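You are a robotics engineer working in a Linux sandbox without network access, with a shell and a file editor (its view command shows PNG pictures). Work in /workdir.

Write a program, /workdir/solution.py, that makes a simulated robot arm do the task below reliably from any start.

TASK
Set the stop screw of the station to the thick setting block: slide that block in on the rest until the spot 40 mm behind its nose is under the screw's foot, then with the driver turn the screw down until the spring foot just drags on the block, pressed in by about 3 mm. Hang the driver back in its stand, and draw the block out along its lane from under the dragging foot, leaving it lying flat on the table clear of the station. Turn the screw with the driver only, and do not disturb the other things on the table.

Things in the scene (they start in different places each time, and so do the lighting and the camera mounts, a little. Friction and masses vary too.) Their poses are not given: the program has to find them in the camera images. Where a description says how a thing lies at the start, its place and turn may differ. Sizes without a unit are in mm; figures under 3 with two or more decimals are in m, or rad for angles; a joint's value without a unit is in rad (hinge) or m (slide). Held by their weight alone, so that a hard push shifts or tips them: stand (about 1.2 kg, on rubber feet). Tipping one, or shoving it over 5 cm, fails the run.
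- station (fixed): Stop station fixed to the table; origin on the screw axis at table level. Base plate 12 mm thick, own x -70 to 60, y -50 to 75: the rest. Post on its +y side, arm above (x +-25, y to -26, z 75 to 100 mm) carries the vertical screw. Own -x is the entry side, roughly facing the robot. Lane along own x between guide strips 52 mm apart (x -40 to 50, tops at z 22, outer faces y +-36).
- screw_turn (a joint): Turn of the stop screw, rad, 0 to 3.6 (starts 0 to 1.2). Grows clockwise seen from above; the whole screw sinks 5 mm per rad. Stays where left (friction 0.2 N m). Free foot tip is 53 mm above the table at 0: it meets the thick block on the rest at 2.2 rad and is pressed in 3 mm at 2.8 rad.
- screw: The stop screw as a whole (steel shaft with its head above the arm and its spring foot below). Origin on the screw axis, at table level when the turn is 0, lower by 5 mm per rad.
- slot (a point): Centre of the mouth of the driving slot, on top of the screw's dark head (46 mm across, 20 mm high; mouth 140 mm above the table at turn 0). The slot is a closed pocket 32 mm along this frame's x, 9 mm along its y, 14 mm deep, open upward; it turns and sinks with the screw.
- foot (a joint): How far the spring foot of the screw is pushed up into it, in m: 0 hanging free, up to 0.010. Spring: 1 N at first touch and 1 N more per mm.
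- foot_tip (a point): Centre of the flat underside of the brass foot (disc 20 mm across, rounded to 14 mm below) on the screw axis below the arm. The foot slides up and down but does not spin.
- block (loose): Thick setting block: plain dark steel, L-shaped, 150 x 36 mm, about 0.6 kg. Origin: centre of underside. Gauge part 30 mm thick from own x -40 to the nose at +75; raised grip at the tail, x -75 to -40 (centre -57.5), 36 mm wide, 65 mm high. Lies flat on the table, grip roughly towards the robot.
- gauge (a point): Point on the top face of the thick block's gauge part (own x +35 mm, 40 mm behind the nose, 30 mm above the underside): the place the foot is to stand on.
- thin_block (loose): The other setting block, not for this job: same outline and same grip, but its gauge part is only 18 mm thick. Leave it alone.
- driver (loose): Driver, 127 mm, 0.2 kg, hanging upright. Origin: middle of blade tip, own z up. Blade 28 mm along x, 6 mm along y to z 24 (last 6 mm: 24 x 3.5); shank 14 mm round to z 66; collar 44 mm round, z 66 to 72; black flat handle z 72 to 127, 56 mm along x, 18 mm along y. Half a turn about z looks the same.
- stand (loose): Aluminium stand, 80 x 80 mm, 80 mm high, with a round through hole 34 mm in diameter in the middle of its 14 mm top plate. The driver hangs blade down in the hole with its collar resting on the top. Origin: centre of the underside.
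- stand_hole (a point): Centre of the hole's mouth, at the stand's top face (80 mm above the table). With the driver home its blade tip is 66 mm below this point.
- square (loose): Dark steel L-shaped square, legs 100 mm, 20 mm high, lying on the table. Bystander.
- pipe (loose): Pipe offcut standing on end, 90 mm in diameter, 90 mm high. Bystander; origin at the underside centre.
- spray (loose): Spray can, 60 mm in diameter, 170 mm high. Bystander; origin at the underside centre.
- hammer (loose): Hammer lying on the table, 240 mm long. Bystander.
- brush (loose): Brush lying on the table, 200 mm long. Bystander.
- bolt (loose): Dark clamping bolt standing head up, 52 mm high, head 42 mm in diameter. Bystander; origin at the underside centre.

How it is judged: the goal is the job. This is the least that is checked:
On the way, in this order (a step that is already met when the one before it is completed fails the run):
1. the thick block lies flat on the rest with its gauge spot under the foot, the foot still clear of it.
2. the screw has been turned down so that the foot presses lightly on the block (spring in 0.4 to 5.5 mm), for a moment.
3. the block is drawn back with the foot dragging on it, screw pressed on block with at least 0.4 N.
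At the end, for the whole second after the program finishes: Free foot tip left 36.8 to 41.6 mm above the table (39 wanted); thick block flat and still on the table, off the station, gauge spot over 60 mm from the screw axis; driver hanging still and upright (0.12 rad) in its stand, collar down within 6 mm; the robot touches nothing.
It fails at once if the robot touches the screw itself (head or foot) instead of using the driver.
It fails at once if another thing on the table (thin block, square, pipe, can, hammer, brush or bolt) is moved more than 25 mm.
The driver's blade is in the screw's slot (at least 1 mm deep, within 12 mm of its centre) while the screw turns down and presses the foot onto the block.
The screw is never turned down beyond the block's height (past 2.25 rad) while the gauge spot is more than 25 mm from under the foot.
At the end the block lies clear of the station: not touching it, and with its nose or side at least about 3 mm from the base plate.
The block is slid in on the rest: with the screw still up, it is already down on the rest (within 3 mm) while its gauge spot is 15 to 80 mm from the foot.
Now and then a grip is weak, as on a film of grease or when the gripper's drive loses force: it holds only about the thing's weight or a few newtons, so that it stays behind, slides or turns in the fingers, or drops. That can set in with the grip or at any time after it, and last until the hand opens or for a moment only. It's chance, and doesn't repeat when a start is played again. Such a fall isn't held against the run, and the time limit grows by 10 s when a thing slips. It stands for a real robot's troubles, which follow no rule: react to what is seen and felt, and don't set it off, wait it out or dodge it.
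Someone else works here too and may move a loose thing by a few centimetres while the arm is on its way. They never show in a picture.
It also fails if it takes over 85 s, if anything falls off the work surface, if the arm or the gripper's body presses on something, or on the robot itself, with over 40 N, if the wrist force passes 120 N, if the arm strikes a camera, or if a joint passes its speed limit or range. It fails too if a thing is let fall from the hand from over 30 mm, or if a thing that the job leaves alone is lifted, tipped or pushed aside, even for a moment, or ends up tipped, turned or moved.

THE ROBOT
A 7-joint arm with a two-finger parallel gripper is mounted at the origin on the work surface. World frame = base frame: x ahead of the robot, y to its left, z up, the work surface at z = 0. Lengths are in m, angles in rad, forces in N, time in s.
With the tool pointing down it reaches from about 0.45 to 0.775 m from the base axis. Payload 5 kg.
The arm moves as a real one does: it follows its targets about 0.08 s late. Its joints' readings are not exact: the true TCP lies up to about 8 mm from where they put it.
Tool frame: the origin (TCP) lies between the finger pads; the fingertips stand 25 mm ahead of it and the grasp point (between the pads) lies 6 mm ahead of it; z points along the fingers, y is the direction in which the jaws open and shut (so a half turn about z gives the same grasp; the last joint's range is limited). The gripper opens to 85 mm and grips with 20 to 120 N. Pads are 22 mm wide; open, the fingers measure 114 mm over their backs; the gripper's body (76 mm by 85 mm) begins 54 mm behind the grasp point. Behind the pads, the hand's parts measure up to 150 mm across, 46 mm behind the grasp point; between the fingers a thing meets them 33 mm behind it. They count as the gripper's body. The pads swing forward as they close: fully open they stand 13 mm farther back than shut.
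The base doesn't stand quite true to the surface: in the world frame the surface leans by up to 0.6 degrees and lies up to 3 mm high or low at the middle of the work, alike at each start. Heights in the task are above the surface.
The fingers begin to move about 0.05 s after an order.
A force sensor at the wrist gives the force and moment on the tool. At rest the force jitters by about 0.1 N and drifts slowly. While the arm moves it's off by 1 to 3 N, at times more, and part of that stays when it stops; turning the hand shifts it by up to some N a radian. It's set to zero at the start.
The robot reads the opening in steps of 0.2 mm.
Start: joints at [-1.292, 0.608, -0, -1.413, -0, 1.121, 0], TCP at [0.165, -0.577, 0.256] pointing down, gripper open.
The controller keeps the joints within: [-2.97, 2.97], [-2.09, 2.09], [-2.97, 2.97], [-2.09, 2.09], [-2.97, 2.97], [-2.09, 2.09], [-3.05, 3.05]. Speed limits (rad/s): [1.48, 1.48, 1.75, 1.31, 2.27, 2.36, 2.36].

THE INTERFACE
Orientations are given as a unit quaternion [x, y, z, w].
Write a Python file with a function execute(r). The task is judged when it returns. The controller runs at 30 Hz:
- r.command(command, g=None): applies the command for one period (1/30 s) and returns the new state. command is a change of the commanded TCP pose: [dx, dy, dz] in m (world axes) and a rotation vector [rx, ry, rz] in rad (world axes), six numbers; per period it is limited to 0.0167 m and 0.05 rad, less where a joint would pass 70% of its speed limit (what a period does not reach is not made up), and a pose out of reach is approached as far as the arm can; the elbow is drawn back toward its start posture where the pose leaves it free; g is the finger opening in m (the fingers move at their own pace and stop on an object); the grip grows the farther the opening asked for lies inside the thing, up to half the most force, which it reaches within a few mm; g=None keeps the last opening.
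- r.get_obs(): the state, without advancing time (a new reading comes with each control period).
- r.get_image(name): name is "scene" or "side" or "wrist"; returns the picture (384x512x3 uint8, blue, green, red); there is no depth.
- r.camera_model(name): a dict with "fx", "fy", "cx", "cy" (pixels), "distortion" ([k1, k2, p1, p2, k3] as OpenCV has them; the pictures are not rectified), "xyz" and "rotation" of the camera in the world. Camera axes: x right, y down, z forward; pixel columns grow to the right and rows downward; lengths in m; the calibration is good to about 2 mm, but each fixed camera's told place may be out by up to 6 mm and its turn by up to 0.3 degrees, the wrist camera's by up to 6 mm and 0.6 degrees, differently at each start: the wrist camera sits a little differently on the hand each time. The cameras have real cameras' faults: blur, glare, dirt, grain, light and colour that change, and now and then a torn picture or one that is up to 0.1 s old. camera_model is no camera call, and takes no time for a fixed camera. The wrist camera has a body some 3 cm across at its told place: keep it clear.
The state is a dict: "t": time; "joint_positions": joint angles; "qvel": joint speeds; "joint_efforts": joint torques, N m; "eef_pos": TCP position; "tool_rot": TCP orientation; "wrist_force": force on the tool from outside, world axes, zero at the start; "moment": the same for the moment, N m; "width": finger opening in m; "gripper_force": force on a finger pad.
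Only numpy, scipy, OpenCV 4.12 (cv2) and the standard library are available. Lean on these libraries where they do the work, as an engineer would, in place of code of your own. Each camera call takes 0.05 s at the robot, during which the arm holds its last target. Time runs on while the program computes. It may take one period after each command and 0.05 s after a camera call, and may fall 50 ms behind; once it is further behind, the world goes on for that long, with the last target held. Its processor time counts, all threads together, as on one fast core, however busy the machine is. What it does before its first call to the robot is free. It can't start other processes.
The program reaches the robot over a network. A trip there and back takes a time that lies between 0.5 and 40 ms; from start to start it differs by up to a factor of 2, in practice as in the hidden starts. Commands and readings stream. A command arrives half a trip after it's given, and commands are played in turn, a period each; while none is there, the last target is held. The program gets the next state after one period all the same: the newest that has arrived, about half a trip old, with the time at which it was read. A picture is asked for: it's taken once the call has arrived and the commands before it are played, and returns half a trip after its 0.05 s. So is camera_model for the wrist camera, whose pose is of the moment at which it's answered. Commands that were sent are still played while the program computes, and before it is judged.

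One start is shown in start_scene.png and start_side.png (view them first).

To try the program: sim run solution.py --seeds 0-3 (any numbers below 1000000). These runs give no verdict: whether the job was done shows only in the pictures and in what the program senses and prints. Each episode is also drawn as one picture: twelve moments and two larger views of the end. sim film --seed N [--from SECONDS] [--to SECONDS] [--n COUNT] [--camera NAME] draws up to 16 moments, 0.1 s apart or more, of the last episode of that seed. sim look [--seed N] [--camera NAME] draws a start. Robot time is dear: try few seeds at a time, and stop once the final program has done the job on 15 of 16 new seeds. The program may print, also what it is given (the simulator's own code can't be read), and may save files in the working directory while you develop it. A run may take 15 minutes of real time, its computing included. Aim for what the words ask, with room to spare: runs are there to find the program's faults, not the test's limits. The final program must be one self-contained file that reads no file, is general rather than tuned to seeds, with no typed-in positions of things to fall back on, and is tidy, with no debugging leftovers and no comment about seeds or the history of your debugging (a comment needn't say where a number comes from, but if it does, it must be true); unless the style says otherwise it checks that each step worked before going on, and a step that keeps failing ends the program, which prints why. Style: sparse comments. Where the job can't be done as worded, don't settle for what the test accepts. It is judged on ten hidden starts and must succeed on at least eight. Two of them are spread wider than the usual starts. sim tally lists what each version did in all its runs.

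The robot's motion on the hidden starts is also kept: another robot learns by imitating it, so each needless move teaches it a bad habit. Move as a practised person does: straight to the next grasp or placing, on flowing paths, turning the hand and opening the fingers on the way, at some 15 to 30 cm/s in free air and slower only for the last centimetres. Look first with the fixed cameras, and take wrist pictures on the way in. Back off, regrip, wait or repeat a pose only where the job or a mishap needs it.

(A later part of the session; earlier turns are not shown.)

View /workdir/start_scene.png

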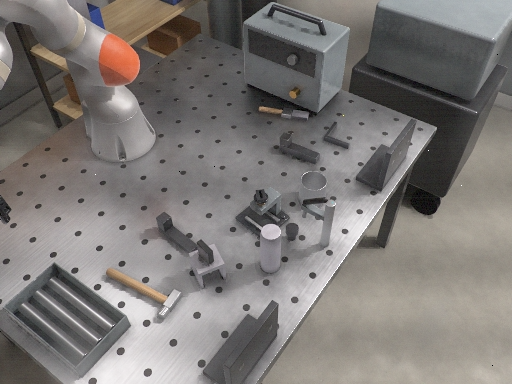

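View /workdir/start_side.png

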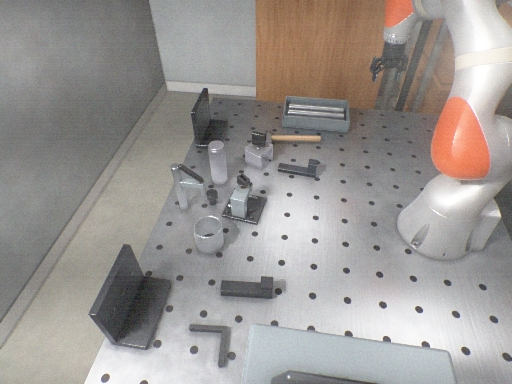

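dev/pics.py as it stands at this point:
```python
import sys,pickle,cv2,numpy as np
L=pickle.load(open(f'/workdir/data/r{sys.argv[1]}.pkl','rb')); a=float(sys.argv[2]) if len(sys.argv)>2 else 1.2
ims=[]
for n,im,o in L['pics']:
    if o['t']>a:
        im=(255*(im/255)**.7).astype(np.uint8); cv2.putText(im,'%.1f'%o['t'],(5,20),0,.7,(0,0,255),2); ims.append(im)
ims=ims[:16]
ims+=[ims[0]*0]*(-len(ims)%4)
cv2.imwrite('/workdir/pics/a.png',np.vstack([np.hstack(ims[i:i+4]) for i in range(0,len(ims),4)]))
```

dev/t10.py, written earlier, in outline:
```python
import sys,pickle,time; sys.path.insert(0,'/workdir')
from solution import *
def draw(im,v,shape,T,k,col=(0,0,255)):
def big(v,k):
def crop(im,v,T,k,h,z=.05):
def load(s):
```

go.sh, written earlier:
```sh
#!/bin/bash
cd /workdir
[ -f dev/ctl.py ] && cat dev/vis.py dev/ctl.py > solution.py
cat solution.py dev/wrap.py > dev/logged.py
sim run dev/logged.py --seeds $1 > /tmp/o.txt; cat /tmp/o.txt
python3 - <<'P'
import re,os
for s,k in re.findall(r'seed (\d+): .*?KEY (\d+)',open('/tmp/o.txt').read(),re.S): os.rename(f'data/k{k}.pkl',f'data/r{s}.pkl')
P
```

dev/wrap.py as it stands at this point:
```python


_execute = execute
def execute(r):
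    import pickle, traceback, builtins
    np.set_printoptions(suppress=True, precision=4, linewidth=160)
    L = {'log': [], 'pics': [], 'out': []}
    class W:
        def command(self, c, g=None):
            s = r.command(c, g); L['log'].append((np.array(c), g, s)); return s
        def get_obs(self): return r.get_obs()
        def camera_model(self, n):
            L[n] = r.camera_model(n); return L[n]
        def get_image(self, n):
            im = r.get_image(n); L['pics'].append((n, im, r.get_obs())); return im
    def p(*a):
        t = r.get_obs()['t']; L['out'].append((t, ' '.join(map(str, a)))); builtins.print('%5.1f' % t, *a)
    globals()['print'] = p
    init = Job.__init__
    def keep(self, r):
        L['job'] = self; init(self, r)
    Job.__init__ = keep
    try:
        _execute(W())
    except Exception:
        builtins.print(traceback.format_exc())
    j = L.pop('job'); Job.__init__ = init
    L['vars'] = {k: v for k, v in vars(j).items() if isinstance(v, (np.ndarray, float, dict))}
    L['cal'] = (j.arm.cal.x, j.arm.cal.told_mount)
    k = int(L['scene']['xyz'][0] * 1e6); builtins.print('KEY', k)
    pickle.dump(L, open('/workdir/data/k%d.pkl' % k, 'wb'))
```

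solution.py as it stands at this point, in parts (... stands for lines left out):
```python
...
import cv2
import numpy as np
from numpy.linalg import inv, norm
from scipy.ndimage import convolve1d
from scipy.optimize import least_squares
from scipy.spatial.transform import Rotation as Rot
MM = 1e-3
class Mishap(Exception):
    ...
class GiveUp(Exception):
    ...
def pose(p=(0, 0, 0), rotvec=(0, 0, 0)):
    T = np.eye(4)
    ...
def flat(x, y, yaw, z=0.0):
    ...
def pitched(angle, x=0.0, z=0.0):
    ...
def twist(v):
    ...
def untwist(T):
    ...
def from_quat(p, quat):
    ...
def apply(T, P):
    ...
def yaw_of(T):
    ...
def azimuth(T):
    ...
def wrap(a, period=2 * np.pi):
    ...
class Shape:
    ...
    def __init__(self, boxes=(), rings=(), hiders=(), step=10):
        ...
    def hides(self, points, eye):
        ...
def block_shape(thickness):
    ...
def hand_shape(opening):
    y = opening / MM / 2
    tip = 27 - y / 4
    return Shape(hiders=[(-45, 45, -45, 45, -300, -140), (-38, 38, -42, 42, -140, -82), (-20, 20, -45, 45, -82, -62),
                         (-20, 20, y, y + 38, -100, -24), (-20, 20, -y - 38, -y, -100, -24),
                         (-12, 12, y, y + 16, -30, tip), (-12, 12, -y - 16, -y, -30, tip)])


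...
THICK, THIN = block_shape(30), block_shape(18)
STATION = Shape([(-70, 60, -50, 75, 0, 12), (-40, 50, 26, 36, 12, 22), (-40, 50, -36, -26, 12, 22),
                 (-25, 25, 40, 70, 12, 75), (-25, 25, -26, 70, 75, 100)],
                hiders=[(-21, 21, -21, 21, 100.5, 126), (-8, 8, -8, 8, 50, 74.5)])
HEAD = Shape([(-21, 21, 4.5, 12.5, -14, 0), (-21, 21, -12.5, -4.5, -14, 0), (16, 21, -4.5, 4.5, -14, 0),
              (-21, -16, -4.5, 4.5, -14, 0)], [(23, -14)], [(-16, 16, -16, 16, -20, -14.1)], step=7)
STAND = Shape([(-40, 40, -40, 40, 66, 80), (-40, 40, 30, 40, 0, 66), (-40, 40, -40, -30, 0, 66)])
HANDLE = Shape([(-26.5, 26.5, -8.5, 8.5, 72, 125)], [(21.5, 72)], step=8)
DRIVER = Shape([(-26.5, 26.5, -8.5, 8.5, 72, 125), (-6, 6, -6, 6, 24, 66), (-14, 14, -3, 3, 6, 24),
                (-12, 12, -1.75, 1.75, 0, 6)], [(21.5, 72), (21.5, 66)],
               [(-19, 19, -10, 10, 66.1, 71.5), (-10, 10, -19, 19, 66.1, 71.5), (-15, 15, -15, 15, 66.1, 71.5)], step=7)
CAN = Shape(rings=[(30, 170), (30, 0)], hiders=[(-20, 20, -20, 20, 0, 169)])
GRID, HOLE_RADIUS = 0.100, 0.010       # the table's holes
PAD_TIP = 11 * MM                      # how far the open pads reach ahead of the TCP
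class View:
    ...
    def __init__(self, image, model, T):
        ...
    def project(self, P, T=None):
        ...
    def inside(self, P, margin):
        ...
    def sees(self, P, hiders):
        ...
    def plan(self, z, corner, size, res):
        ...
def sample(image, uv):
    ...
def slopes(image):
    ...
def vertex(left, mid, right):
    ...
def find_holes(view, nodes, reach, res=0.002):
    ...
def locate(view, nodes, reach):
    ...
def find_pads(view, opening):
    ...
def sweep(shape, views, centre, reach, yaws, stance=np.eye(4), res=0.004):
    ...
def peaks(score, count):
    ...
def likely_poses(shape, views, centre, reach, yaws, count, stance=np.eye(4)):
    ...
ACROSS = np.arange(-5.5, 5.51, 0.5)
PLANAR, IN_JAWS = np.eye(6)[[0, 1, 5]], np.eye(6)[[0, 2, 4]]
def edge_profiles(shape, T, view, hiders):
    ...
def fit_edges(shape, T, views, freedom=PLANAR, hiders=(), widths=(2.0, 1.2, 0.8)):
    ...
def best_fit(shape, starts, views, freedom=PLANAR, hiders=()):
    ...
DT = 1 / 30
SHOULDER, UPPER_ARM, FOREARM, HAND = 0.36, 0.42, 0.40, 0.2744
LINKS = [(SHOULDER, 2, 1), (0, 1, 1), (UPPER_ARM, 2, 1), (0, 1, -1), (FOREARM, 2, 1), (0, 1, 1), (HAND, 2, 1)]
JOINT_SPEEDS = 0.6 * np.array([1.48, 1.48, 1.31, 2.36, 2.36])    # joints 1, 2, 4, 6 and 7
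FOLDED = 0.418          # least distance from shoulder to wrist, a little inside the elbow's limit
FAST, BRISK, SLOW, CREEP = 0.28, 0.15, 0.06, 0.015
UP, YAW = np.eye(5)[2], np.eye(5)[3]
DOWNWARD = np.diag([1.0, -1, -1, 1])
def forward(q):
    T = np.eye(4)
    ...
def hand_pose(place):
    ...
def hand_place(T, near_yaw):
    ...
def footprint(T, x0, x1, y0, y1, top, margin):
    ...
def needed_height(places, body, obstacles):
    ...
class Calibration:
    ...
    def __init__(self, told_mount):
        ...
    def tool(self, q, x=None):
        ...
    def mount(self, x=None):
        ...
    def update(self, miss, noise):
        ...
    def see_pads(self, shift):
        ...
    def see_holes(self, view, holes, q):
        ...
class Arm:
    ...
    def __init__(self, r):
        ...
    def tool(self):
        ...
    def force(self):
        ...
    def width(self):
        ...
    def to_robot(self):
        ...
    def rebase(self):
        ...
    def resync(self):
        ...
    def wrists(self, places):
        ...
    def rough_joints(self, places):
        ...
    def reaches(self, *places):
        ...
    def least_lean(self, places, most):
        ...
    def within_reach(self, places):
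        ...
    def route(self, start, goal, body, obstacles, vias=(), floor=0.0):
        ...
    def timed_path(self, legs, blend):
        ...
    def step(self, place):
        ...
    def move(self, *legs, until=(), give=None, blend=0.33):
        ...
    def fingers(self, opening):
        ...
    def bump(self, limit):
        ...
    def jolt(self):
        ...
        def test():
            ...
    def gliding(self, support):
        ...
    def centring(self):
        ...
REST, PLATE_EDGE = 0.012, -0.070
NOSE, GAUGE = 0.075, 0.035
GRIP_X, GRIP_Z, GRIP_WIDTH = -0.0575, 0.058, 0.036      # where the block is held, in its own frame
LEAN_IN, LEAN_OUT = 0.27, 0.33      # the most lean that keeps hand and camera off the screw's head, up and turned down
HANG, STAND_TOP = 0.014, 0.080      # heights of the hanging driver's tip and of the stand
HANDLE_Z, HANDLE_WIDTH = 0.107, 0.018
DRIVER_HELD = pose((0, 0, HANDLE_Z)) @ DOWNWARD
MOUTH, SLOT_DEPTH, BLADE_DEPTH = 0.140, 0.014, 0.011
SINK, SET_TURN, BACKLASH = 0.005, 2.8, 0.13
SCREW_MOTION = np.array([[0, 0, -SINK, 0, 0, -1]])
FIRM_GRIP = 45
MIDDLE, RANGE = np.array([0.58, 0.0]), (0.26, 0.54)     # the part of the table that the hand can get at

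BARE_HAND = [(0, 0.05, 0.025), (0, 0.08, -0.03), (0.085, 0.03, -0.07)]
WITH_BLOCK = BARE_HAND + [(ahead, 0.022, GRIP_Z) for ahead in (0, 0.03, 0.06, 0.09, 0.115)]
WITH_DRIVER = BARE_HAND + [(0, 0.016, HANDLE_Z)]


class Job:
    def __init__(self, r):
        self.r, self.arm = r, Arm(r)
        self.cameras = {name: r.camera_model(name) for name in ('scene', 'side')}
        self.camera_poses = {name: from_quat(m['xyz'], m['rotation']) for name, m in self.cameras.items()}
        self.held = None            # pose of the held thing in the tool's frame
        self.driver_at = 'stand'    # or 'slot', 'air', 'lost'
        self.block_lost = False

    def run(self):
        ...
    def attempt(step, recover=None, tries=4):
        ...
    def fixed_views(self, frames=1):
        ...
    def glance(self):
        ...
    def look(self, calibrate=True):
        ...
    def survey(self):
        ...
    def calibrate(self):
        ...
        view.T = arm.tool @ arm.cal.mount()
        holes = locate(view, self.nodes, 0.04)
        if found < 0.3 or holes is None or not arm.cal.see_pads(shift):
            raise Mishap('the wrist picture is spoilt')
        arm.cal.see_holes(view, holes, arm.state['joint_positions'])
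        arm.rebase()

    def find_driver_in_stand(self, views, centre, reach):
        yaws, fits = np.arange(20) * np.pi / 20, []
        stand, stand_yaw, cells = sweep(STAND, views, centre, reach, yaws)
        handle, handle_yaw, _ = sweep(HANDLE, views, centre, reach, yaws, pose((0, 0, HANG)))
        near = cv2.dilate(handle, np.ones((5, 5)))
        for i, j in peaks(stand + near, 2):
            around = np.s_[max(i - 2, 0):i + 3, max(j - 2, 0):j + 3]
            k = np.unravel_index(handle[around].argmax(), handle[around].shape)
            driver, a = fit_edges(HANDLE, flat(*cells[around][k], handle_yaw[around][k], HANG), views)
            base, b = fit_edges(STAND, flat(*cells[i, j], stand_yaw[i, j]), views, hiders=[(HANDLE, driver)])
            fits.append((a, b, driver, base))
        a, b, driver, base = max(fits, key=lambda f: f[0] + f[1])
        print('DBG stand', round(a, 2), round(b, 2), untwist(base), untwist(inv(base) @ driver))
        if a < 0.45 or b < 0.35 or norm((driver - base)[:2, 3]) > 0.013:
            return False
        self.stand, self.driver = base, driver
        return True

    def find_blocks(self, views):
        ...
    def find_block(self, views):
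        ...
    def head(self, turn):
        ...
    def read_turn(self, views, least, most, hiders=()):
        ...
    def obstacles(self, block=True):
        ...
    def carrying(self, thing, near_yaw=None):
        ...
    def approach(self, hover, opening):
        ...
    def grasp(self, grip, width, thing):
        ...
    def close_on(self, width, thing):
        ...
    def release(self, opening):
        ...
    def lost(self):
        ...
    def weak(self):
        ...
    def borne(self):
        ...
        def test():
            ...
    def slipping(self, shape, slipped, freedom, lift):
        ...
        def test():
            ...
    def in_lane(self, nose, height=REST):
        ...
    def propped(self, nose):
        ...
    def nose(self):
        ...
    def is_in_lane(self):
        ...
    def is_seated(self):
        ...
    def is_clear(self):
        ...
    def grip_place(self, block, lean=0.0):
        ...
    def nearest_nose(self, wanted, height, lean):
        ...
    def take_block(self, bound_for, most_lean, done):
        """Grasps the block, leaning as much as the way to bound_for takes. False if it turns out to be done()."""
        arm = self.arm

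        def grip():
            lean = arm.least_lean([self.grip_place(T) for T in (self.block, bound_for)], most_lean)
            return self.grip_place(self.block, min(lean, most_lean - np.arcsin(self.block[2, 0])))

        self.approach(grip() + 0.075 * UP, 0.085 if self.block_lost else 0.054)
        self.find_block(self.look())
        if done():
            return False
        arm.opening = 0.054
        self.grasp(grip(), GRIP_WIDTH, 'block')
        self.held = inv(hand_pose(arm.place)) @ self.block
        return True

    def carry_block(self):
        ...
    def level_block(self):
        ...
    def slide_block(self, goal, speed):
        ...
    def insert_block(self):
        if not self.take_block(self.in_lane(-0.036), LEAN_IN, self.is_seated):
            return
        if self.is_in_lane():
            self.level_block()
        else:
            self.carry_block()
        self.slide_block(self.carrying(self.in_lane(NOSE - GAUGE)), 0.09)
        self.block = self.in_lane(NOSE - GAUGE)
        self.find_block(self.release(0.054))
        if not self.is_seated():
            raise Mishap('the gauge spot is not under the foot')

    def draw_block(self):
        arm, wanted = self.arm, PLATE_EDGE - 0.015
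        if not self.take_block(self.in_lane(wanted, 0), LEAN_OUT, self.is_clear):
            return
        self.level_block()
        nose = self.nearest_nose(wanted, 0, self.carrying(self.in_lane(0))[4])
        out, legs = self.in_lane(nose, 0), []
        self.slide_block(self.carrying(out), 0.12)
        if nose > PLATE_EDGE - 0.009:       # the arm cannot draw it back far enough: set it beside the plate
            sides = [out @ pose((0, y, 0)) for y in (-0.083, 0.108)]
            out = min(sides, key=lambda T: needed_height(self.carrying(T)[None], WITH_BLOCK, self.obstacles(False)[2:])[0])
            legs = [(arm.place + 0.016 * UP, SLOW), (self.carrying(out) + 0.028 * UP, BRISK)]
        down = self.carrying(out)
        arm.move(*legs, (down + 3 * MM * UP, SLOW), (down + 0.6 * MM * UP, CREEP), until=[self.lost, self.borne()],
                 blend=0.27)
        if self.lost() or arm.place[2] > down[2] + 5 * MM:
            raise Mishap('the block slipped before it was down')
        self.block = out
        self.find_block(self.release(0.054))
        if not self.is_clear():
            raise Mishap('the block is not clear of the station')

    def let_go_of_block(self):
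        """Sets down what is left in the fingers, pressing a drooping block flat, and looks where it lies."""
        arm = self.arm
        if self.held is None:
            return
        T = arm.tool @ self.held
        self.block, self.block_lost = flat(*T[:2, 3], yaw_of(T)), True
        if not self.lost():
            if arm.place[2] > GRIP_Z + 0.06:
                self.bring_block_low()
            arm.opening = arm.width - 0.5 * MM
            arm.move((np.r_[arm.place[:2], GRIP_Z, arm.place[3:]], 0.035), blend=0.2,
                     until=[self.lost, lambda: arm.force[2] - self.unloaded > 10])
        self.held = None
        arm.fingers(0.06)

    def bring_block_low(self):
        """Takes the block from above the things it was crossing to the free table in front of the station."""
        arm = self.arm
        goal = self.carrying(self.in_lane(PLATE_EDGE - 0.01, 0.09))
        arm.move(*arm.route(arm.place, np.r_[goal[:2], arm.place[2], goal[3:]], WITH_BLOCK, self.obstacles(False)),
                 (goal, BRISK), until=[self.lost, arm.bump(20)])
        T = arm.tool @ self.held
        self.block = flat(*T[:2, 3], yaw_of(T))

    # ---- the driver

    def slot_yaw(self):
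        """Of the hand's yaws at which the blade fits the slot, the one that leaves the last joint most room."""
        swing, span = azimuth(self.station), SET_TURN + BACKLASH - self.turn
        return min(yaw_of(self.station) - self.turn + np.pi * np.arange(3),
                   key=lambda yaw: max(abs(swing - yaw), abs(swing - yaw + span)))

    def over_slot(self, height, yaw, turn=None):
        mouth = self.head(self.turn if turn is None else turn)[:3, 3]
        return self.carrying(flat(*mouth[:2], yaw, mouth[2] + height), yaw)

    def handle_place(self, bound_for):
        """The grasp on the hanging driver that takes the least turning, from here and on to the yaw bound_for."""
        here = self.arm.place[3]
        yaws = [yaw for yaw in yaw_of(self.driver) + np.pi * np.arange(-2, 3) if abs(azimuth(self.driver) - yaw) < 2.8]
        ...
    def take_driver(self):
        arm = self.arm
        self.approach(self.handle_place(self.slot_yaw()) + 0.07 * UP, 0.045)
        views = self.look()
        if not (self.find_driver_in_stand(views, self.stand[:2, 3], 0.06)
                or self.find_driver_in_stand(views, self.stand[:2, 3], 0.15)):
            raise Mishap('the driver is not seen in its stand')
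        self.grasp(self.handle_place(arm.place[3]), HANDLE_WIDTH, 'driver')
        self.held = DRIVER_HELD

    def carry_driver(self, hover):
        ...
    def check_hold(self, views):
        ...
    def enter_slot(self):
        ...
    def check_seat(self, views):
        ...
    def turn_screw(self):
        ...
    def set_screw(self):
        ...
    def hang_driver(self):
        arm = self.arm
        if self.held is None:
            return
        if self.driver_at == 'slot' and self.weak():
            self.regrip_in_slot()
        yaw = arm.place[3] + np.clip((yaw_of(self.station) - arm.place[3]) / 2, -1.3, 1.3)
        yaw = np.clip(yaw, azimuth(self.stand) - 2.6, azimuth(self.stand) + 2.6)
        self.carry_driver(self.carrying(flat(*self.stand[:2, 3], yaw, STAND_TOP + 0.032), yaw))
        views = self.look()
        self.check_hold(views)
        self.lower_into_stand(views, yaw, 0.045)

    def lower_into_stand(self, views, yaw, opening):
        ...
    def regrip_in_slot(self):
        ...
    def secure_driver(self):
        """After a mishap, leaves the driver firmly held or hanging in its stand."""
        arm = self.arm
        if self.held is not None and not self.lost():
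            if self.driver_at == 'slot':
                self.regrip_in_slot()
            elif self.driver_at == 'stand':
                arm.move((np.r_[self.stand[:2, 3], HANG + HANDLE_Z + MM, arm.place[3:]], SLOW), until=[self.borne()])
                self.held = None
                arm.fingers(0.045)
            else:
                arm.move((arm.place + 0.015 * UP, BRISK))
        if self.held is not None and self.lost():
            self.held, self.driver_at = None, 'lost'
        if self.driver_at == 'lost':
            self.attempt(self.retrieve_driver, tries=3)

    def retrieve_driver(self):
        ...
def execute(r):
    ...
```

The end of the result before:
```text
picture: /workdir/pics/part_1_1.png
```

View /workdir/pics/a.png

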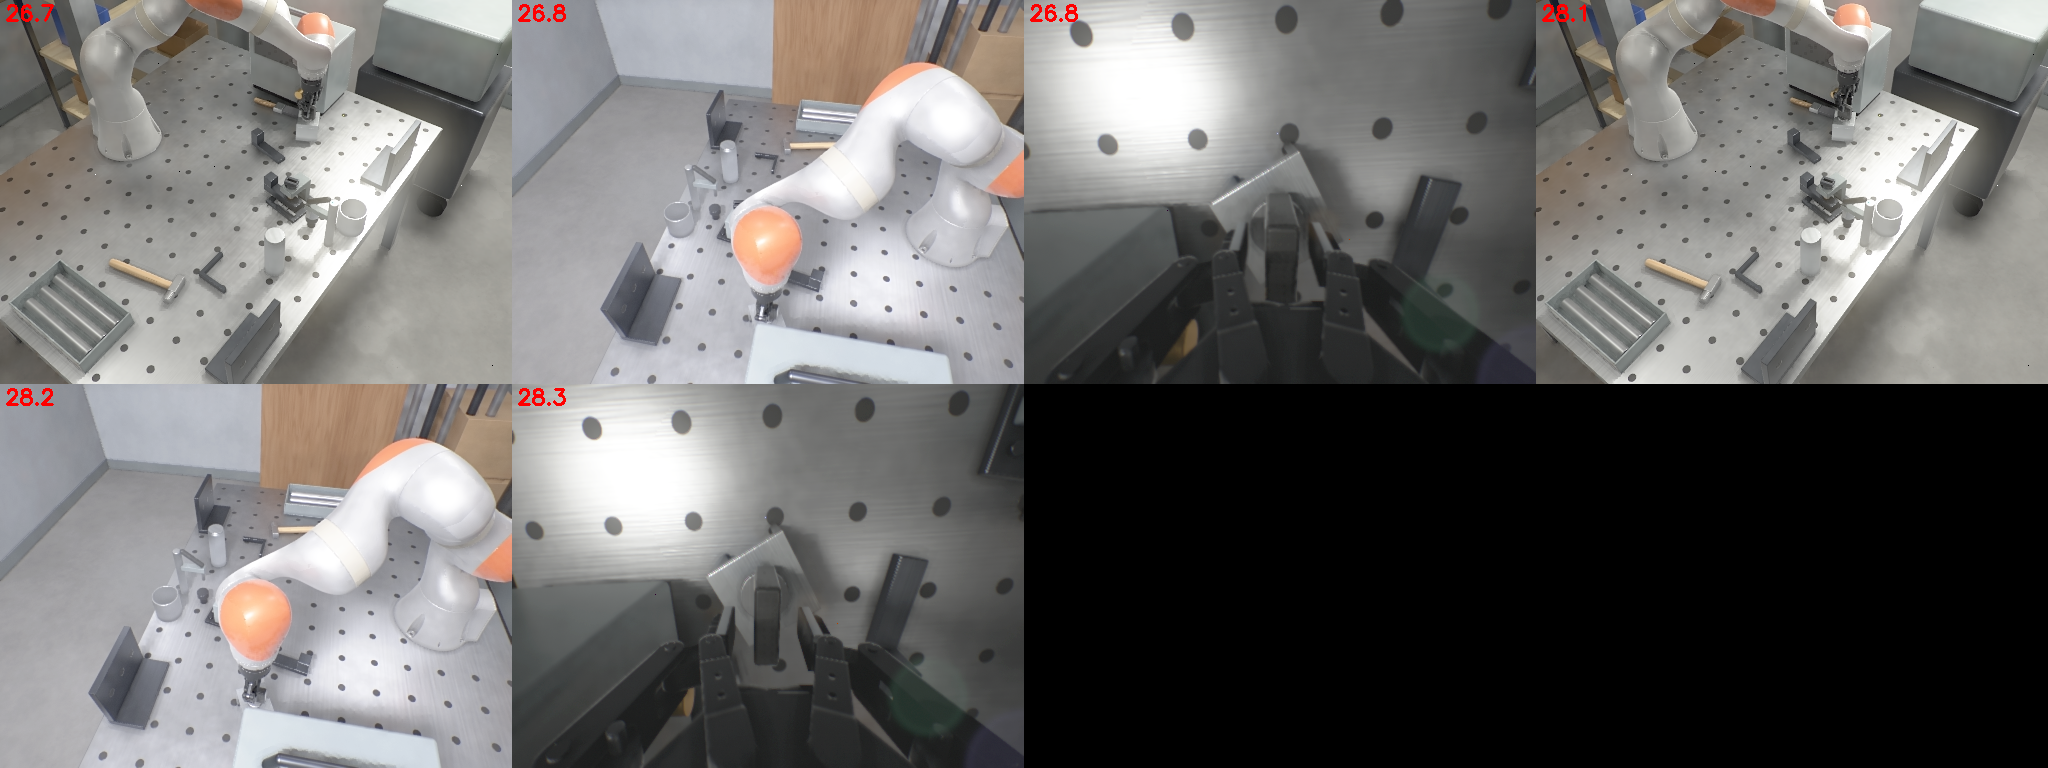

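```bash
cd /workdir/dev; python3 - <<'E'
s=open('../solution.py').read()
def rep(a,b,n=1):
    global s
    assert s.count(a)>=1,a
    s=s.replace(a,b)
rep("return Shape(hiders=[(-45, 45, -45, 45, -300, -140), (-38, 38, -42, 42, -140, -82), (-20, 20, -45, 45, -82, -62),\n",
    "return Shape(hiders=[(-65, 65, -65, 65, -340, -200), (-45, 45, -45, 45, -200, -140),\n                         (-38, 38, -42, 42, -140, -82), (-20, 20, -45, 45, -82, -62),\n")
rep("self.approach(grip() + 0.075 * UP, 0.085 if self.block_lost else 0.054)","self.approach(grip() + 0.075 * UP, BLOCK_OPENING)")
rep("        arm.opening = 0.054\n","")
rep("self.release(0.054)","self.release(BLOCK_OPENING)")
rep("FIRM_GRIP = 45\n","BLOCK_OPENING, DRIVER_OPENING, FIRM_GRIP = 0.049, 0.042, 45\n")
rep("0.07 * UP, 0.045)","0.07 * UP, DRIVER_OPENING)")
rep("yaw, 0.045)","yaw, DRIVER_OPENING)")
rep("arm.fingers(0.045)","arm.fingers(DRIVER_OPENING)")
rep('''            return self.grip_place(self.block, min(lean, most_lean - np.arcsin(self.block[2, 0])))
''','''            place = self.grip_place(self.block, min(lean, most_lean - np.arcsin(self.block[2, 0])))
            beside_stand = norm(place[:2] - self.stand[:2, 3]) < 0.115
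            return place + 0.006 * beside_stand * UP
''')
rep('''        T = arm.tool @ self.held
        self.block, self.block_lost = flat(*T[:2, 3], yaw_of(T)), True
        if not self.lost():
            if arm.place[2] > GRIP_Z + 0.06:
                self.bring_block_low()
            arm.opening = arm.width - 0.5 * MM
            arm.move((np.r_[arm.place[:2], GRIP_Z, arm.place[3:]], 0.035), blend=0.2,
                     until=[self.lost, lambda: arm.force[2] - self.unloaded > 10])
        self.held = None
        arm.fingers(0.06)

    def bring_block_low(self):
        """Takes the block from above the things it was crossing to the free table in front of the station."""
        arm = self.arm
        goal = self.carrying(self.in_lane(PLATE_EDGE - 0.01, 0.09))
        arm.move(*arm.route(arm.place, np.r_[goal[:2], arm.place[2], goal[3:]], WITH_BLOCK, self.obstacles(False)),
                 (goal, BRISK), until=[self.lost, arm.bump(20)])
        T = arm.tool @ self.held
        self.block = flat(*T[:2, 3], yaw_of(T))
''','''        if not self.lost() and needed_height(arm.place[None], WITH_BLOCK[3:], self.obstacles(False)[2:])[0]:
            above = np.r_[self.carrying(self.block)[:2], arm.place[2], self.carrying(self.block)[3:]]
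            arm.move((above, BRISK), until=[self.lost, arm.bump(20)])      # not onto the things it is crossing
        T = arm.tool @ self.held
        self.block, self.block_lost = flat(*T[:2, 3], yaw_of(T)), True
        room = T[2, 3] - 0.010 - REST * (norm((T - self.station)[:2, 3]) < 0.1)
        if not self.lost() and room > 0:
            low = arm.place - room * UP
            arm.move((low + min(room, 0.02) * UP, SLOW), (low, 0.02), blend=0.2,
                     until=[self.lost, lambda: arm.force[2] - self.unloaded > 12])
        self.held = None
        arm.fingers(BLOCK_OPENING)
''')
rep('''    def find_driver_in_stand(self, views, centre, reach):
        yaws, fits = np.arange(20) * np.pi / 20, []
''','''    def find_driver_in_stand(self, views, centre, reach):
        yaws, fits = np.arange(20) * np.pi / 20, []
        starts = [] if self.stand is None else [(self.driver, self.stand)]
''')
rep('''            driver, a = fit_edges(HANDLE, flat(*cells[around][k], handle_yaw[around][k], HANG), views)
            base, b = fit_edges(STAND, flat(*cells[i, j], stand_yaw[i, j]), views, hiders=[(HANDLE, driver)])
''','''            starts.append((flat(*cells[around][k], handle_yaw[around][k], HANG), flat(*cells[i, j], stand_yaw[i, j])))
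        for driver, base in starts:
            driver, a = fit_edges(HANDLE, driver, views)
            base, b = fit_edges(STAND, base, views, hiders=[(HANDLE, driver)])
''')
rep("        self.block_lost = False\n","        self.stand, self.block_lost = None, False\n")
open('../solution.py','w').write(s)
s=open('wrap.py').read()
rep('''            s = r.command(c, g); L''','''            if g is not None and st['g'] is not None and g < st['g'] - 0.01 and g < 0.025: st['n'] += 1; st['t'] = st['now']
            st['g'] = g; fake = False
            for n, delay, dur, w, grease in FAULTS:
                if st['n'] == n and 0 <= st['now'] - st['t'] - delay < dur and g < 0.025:
                    g = w; fake = grease
            s = r.command(c, g); st['now'] = s['t']
            if fake: s = dict(s, gripper_force=60.0)
            L''')
rep("    class W:","    st = {'g': None, 'n': 0, 't': 0, 'now': 0}\n    class W:")
open('wrap.py','w').write(s)
s=open('go.sh').read()
rep("cat solution.py dev/wrap.py > dev/logged.py",'(cat solution.py dev/wrap.py; echo "FAULTS = [$2]") > dev/logged.py')
open('go.sh','w').write(s)
E
./go.sh 8,9 "(2,1.9,0.4,0.021,True)"; python3 pics.py 8 14; cp ../pics/a.png ../pics/b.png; python3 pics.py 9 14
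```

View /workdir/pics/a.png

View /workdir/pics/b.png

View /workdir/pics/part_1_1.png

```text
seed 8: ran (17.17 s, 0.57 s of it while the program computed)
  peaks (forces smoothed over 0.04 s; joint_speed as a share of its limit): {'wrist_N': 10.39, 'joint_speed': 0.58}; upsets: ['block was moved 16 mm at 3.7 s']
  printed:
      0.5 DBG stand 0.64 0.53 [0.6023 0.3586 0.     0.     0.     2.912 ] [-0.0002 -0.0009  0.014   0.      0.     -1.4328]
      0.7 DBG blocks [1.4432 1.1745]
      0.7 DBG turn 0.674 0.63
      4.4 DBG block [0.78] [ 6.1919 14.2935  0.      0.      0.      6.8164]
      6.0 DBG glance [0.67 0.62 0.5  0.42 0.35] 0.5
      9.0 DBG block [0.64 0.36] [-0.7434  0.0893  0.      0.      0.     -0.2142]
     11.1 DBG stand 0.64 0.52 [0.6024 0.3584 0.     0.     0.     2.9006] [-0.0007 -0.0003  0.014   0.      0.     -1.4598]
     12.8 DBG glance [0.48 0.47 0.38 0.34] 0.6
     14.4 set_screw: the driver slipped or met something on the way
     15.9 Stopped: the driver fell
    KEY 1263434
seed 9: ran (18.2 s, 0.47 s of it while the program computed)
  peaks (forces smoothed over 0.04 s; joint_speed as a share of its limit): {'wrist_N': 10.21, 'joint_speed': 0.56}; upsets: ['block was moved 22 mm at 4.0 s']
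  printed:
      0.5 DBG stand 0.64 0.5 [0.5735 0.4432 0.     0.     0.     2.9891] [ 0.0008 -0.0005  0.014  -0.     -0.     -2.0335]
      0.6 DBG blocks [1.6127 1.2873]
      0.6 DBG turn 0.939 0.65
      4.7 DBG block [0.75] [-22.4407  -1.2533   0.       0.       0.      -5.051 ]
      6.3 DBG glance [0.58 0.45 0.37 0.34 0.25] 2.4
      9.6 DBG block [0.63 0.34] [ 0.2878  0.1702  0.      0.      0.     -1.4462]
     12.2 DBG stand 0.61 0.54 [0.5732 0.4436 0.     0.     0.     2.9561] [-0.0008 -0.0013  0.014  -0.     -0.     -1.9833]
     13.8 DBG glance [0.52 0.44 0.43 0.37] 0.4
     15.5 set_screw: the driver slipped or met something on the way
     16.9 Stopped: the driver fell
    KEY 1237701
seed 8 drawn, picture: /workdir/pics/film_29_8.png
seed 9 drawn, picture: /workdir/pics/film_29_9.png
2 run
```

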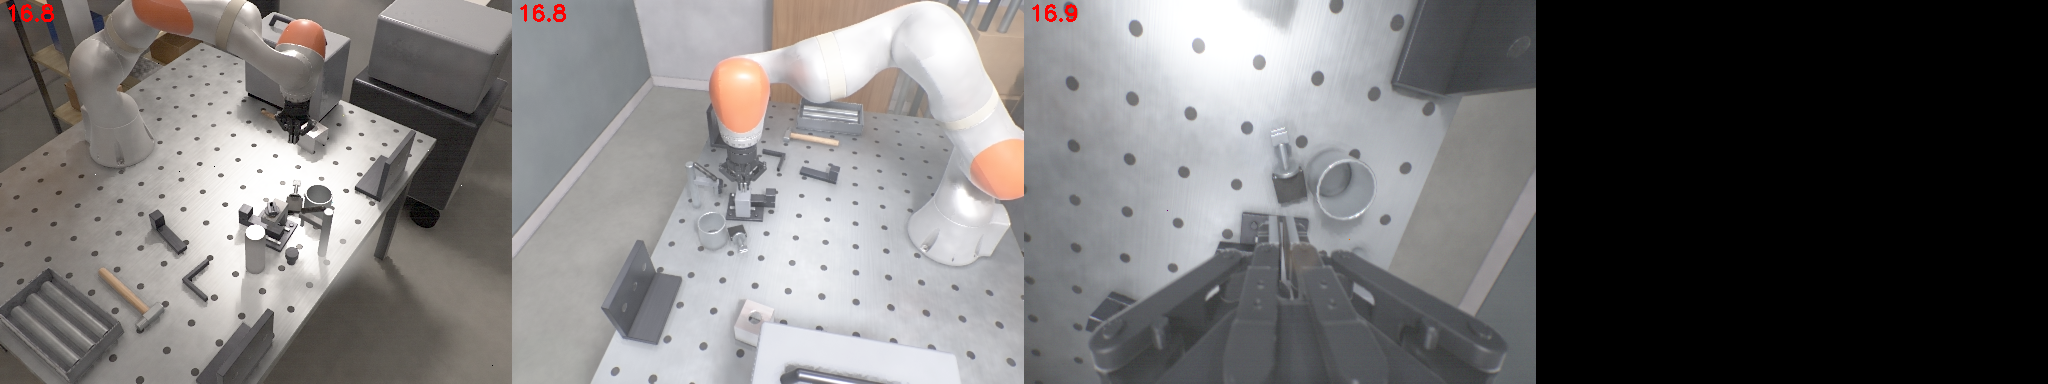

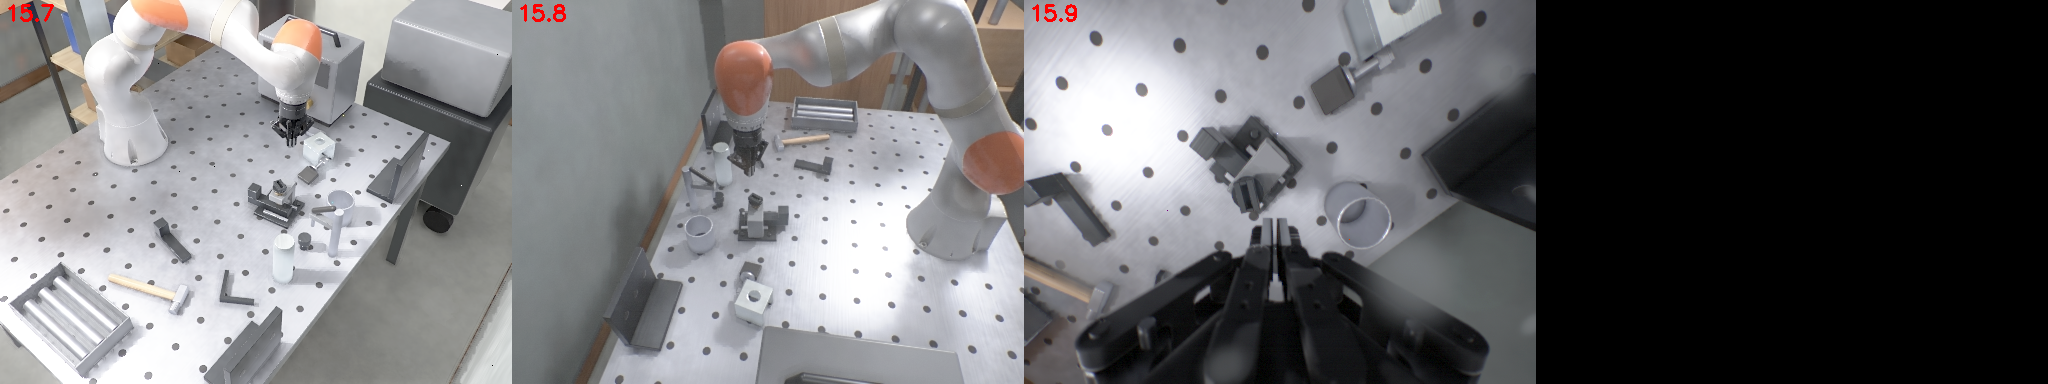

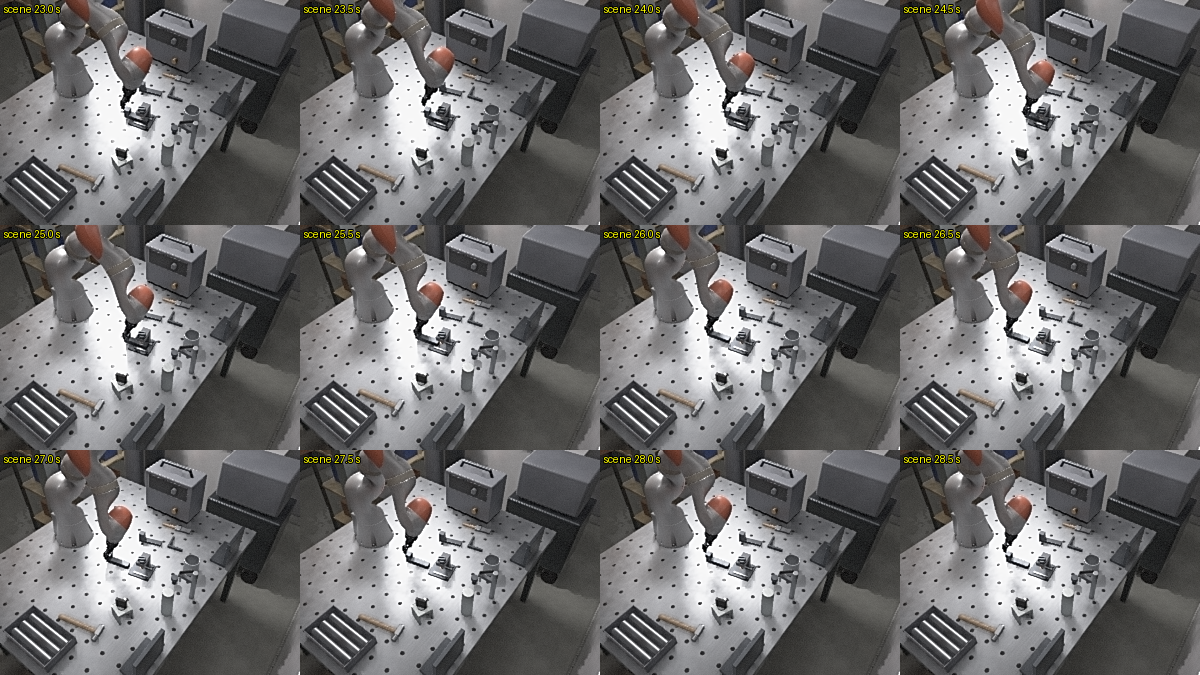

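```bash
cd /workdir/dev; cat > t11.py <<'E'
from t10 import *
np.set_printoptions(precision=3)
def lying(pitch,h): return pose((0,0,h))@pitched(pitch)@np.array([[0,0,-1,0],[1,0,0,0],[0,-1,0,0],[0,0,0,1.]])@pose((0,0,-.069))
tiles=[]
for s in (8,9):
    L,cal=load(s); vs=[view(L,cal,i)[0] for i in (-3,-2,-1)]; tool=view(L,cal,-1)[1]; best=[]
    for p in (-.23,0,.3):
        t=time.time()
        st=likely_poses(DRIVER,vs,np.array([.62,.15]),.25,np.arange(0,2*np.pi,.13),4,lying(p,.022))
        f=[fit_edges(DRIVER,T,vs,np.eye(6)) for T in st]
        print(s,p,[(round(q,2),apply(T,(0,0,.069)),round(np.arcsin(T[2,2]),2),round(T[2,0],2)) for T,q in f],time.time()-t); best+=f
    T,q=max(best,key=lambda f:f[1])
    for v in vs:
        im=big(v,6); draw(im,v,DRIVER,T,6); tiles.append(crop(im,v,T,6,200,.06))
cv2.imwrite('../pics/a.png',np.vstack([np.hstack(tiles[:3]),np.hstack(tiles[3:])]))
E
python3 t11.py
```

View /workdir/pics/a.png

```text
8 -0.23 [(np.float64(0.49), array([0.643, 0.271, 0.023]), np.float64(-0.28), np.float64(-0.02)), (np.float64(0.33), array([0.663, 0.238, 0.022]), np.float64(-0.24), np.float64(0.3)), (np.float64(0.36), array([0.652, 0.049, 0.022]), np.float64(-0.27), np.float64(-0.05)), (np.float64(0.32), array([0.607, 0.246, 0.019]), np.float64(-0.22), np.float64(-0.2))] 0.20961785316467285
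8 0 [(np.float64(0.51), array([0.636, 0.273, 0.019]), np.float64(-0.19), np.float64(-0.02)), (np.float64(0.35), array([0.572, 0.06 , 0.023]), np.float64(0.07), np.float64(-0.04)), (np.float64(0.32), array([0.629, 0.21 , 0.019]), np.float64(-0.01), np.float64(0.1)), (np.float64(0.28), array([0.609, 0.286, 0.022]), np.float64(-0.02), np.float64(0.05))] 0.16373300552368164
8 0.3 [(np.float64(0.41), array([0.638, 0.272, 0.014]), np.float64(0.16), np.float64(-0.07)), (np.float64(0.35), array([0.574, 0.06 , 0.025]), np.float64(0.33), np.float64(-0.13)), (np.float64(0.38), array([0.625, 0.049, 0.024]), np.float64(0.22), np.float64(-0.14)), (np.float64(0.33), array([0.618, 0.283, 0.019]), np.float64(0.13), np.float64(0.24))] 0.2208876609802246
9 -0.23 [(np.float64(0.61), array([0.682, 0.161, 0.022]), np.float64(-0.26), np.float64(0.02)), (np.float64(0.38), array([0.655, 0.076, 0.022]), np.float64(-0.39), np.float64(0.02)), (np.float64(0.34), array([0.671, 0.121, 0.024]), np.float64(-0.24), np.float64(-0.31)), (np.float64(0.41), array([0.692, 0.029, 0.014]), np.float64(-0.31), np.float64(0.13))] 0.19767308235168457
9 0 [(np.float64(0.55), array([0.683, 0.158, 0.019]), np.float64(-0.07), np.float64(0.08)), (np.float64(0.35), array([0.667, 0.124, 0.02 ]), np.float64(-0.07), np.float64(-0.27)), (np.float64(0.4), array([0.695, 0.026, 0.027]), np.float64(-0.01), np.float64(0.11)), (np.float64(0.51), array([0.709, 0.105, 0.021]), np.float64(0.01), np.float64(-0.09))] 0.15446686744689941
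9 0.3 [(np.float64(0.52), array([0.683, 0.159, 0.02 ]), np.float64(0.1), np.float64(0.07)), (np.float64(0.35), array([0.671, 0.121, 0.022]), np.float64(0.21), np.float64(-0.12)), (np.float64(0.43), array([0.721, 0.149, 0.022]), np.float64(0.12), np.float64(0.04)), (np.float64(0.5), array([0.708, 0.107, 0.015]), np.float64(0.27), np.float64(-0.09))] 0.21316194534301758
```

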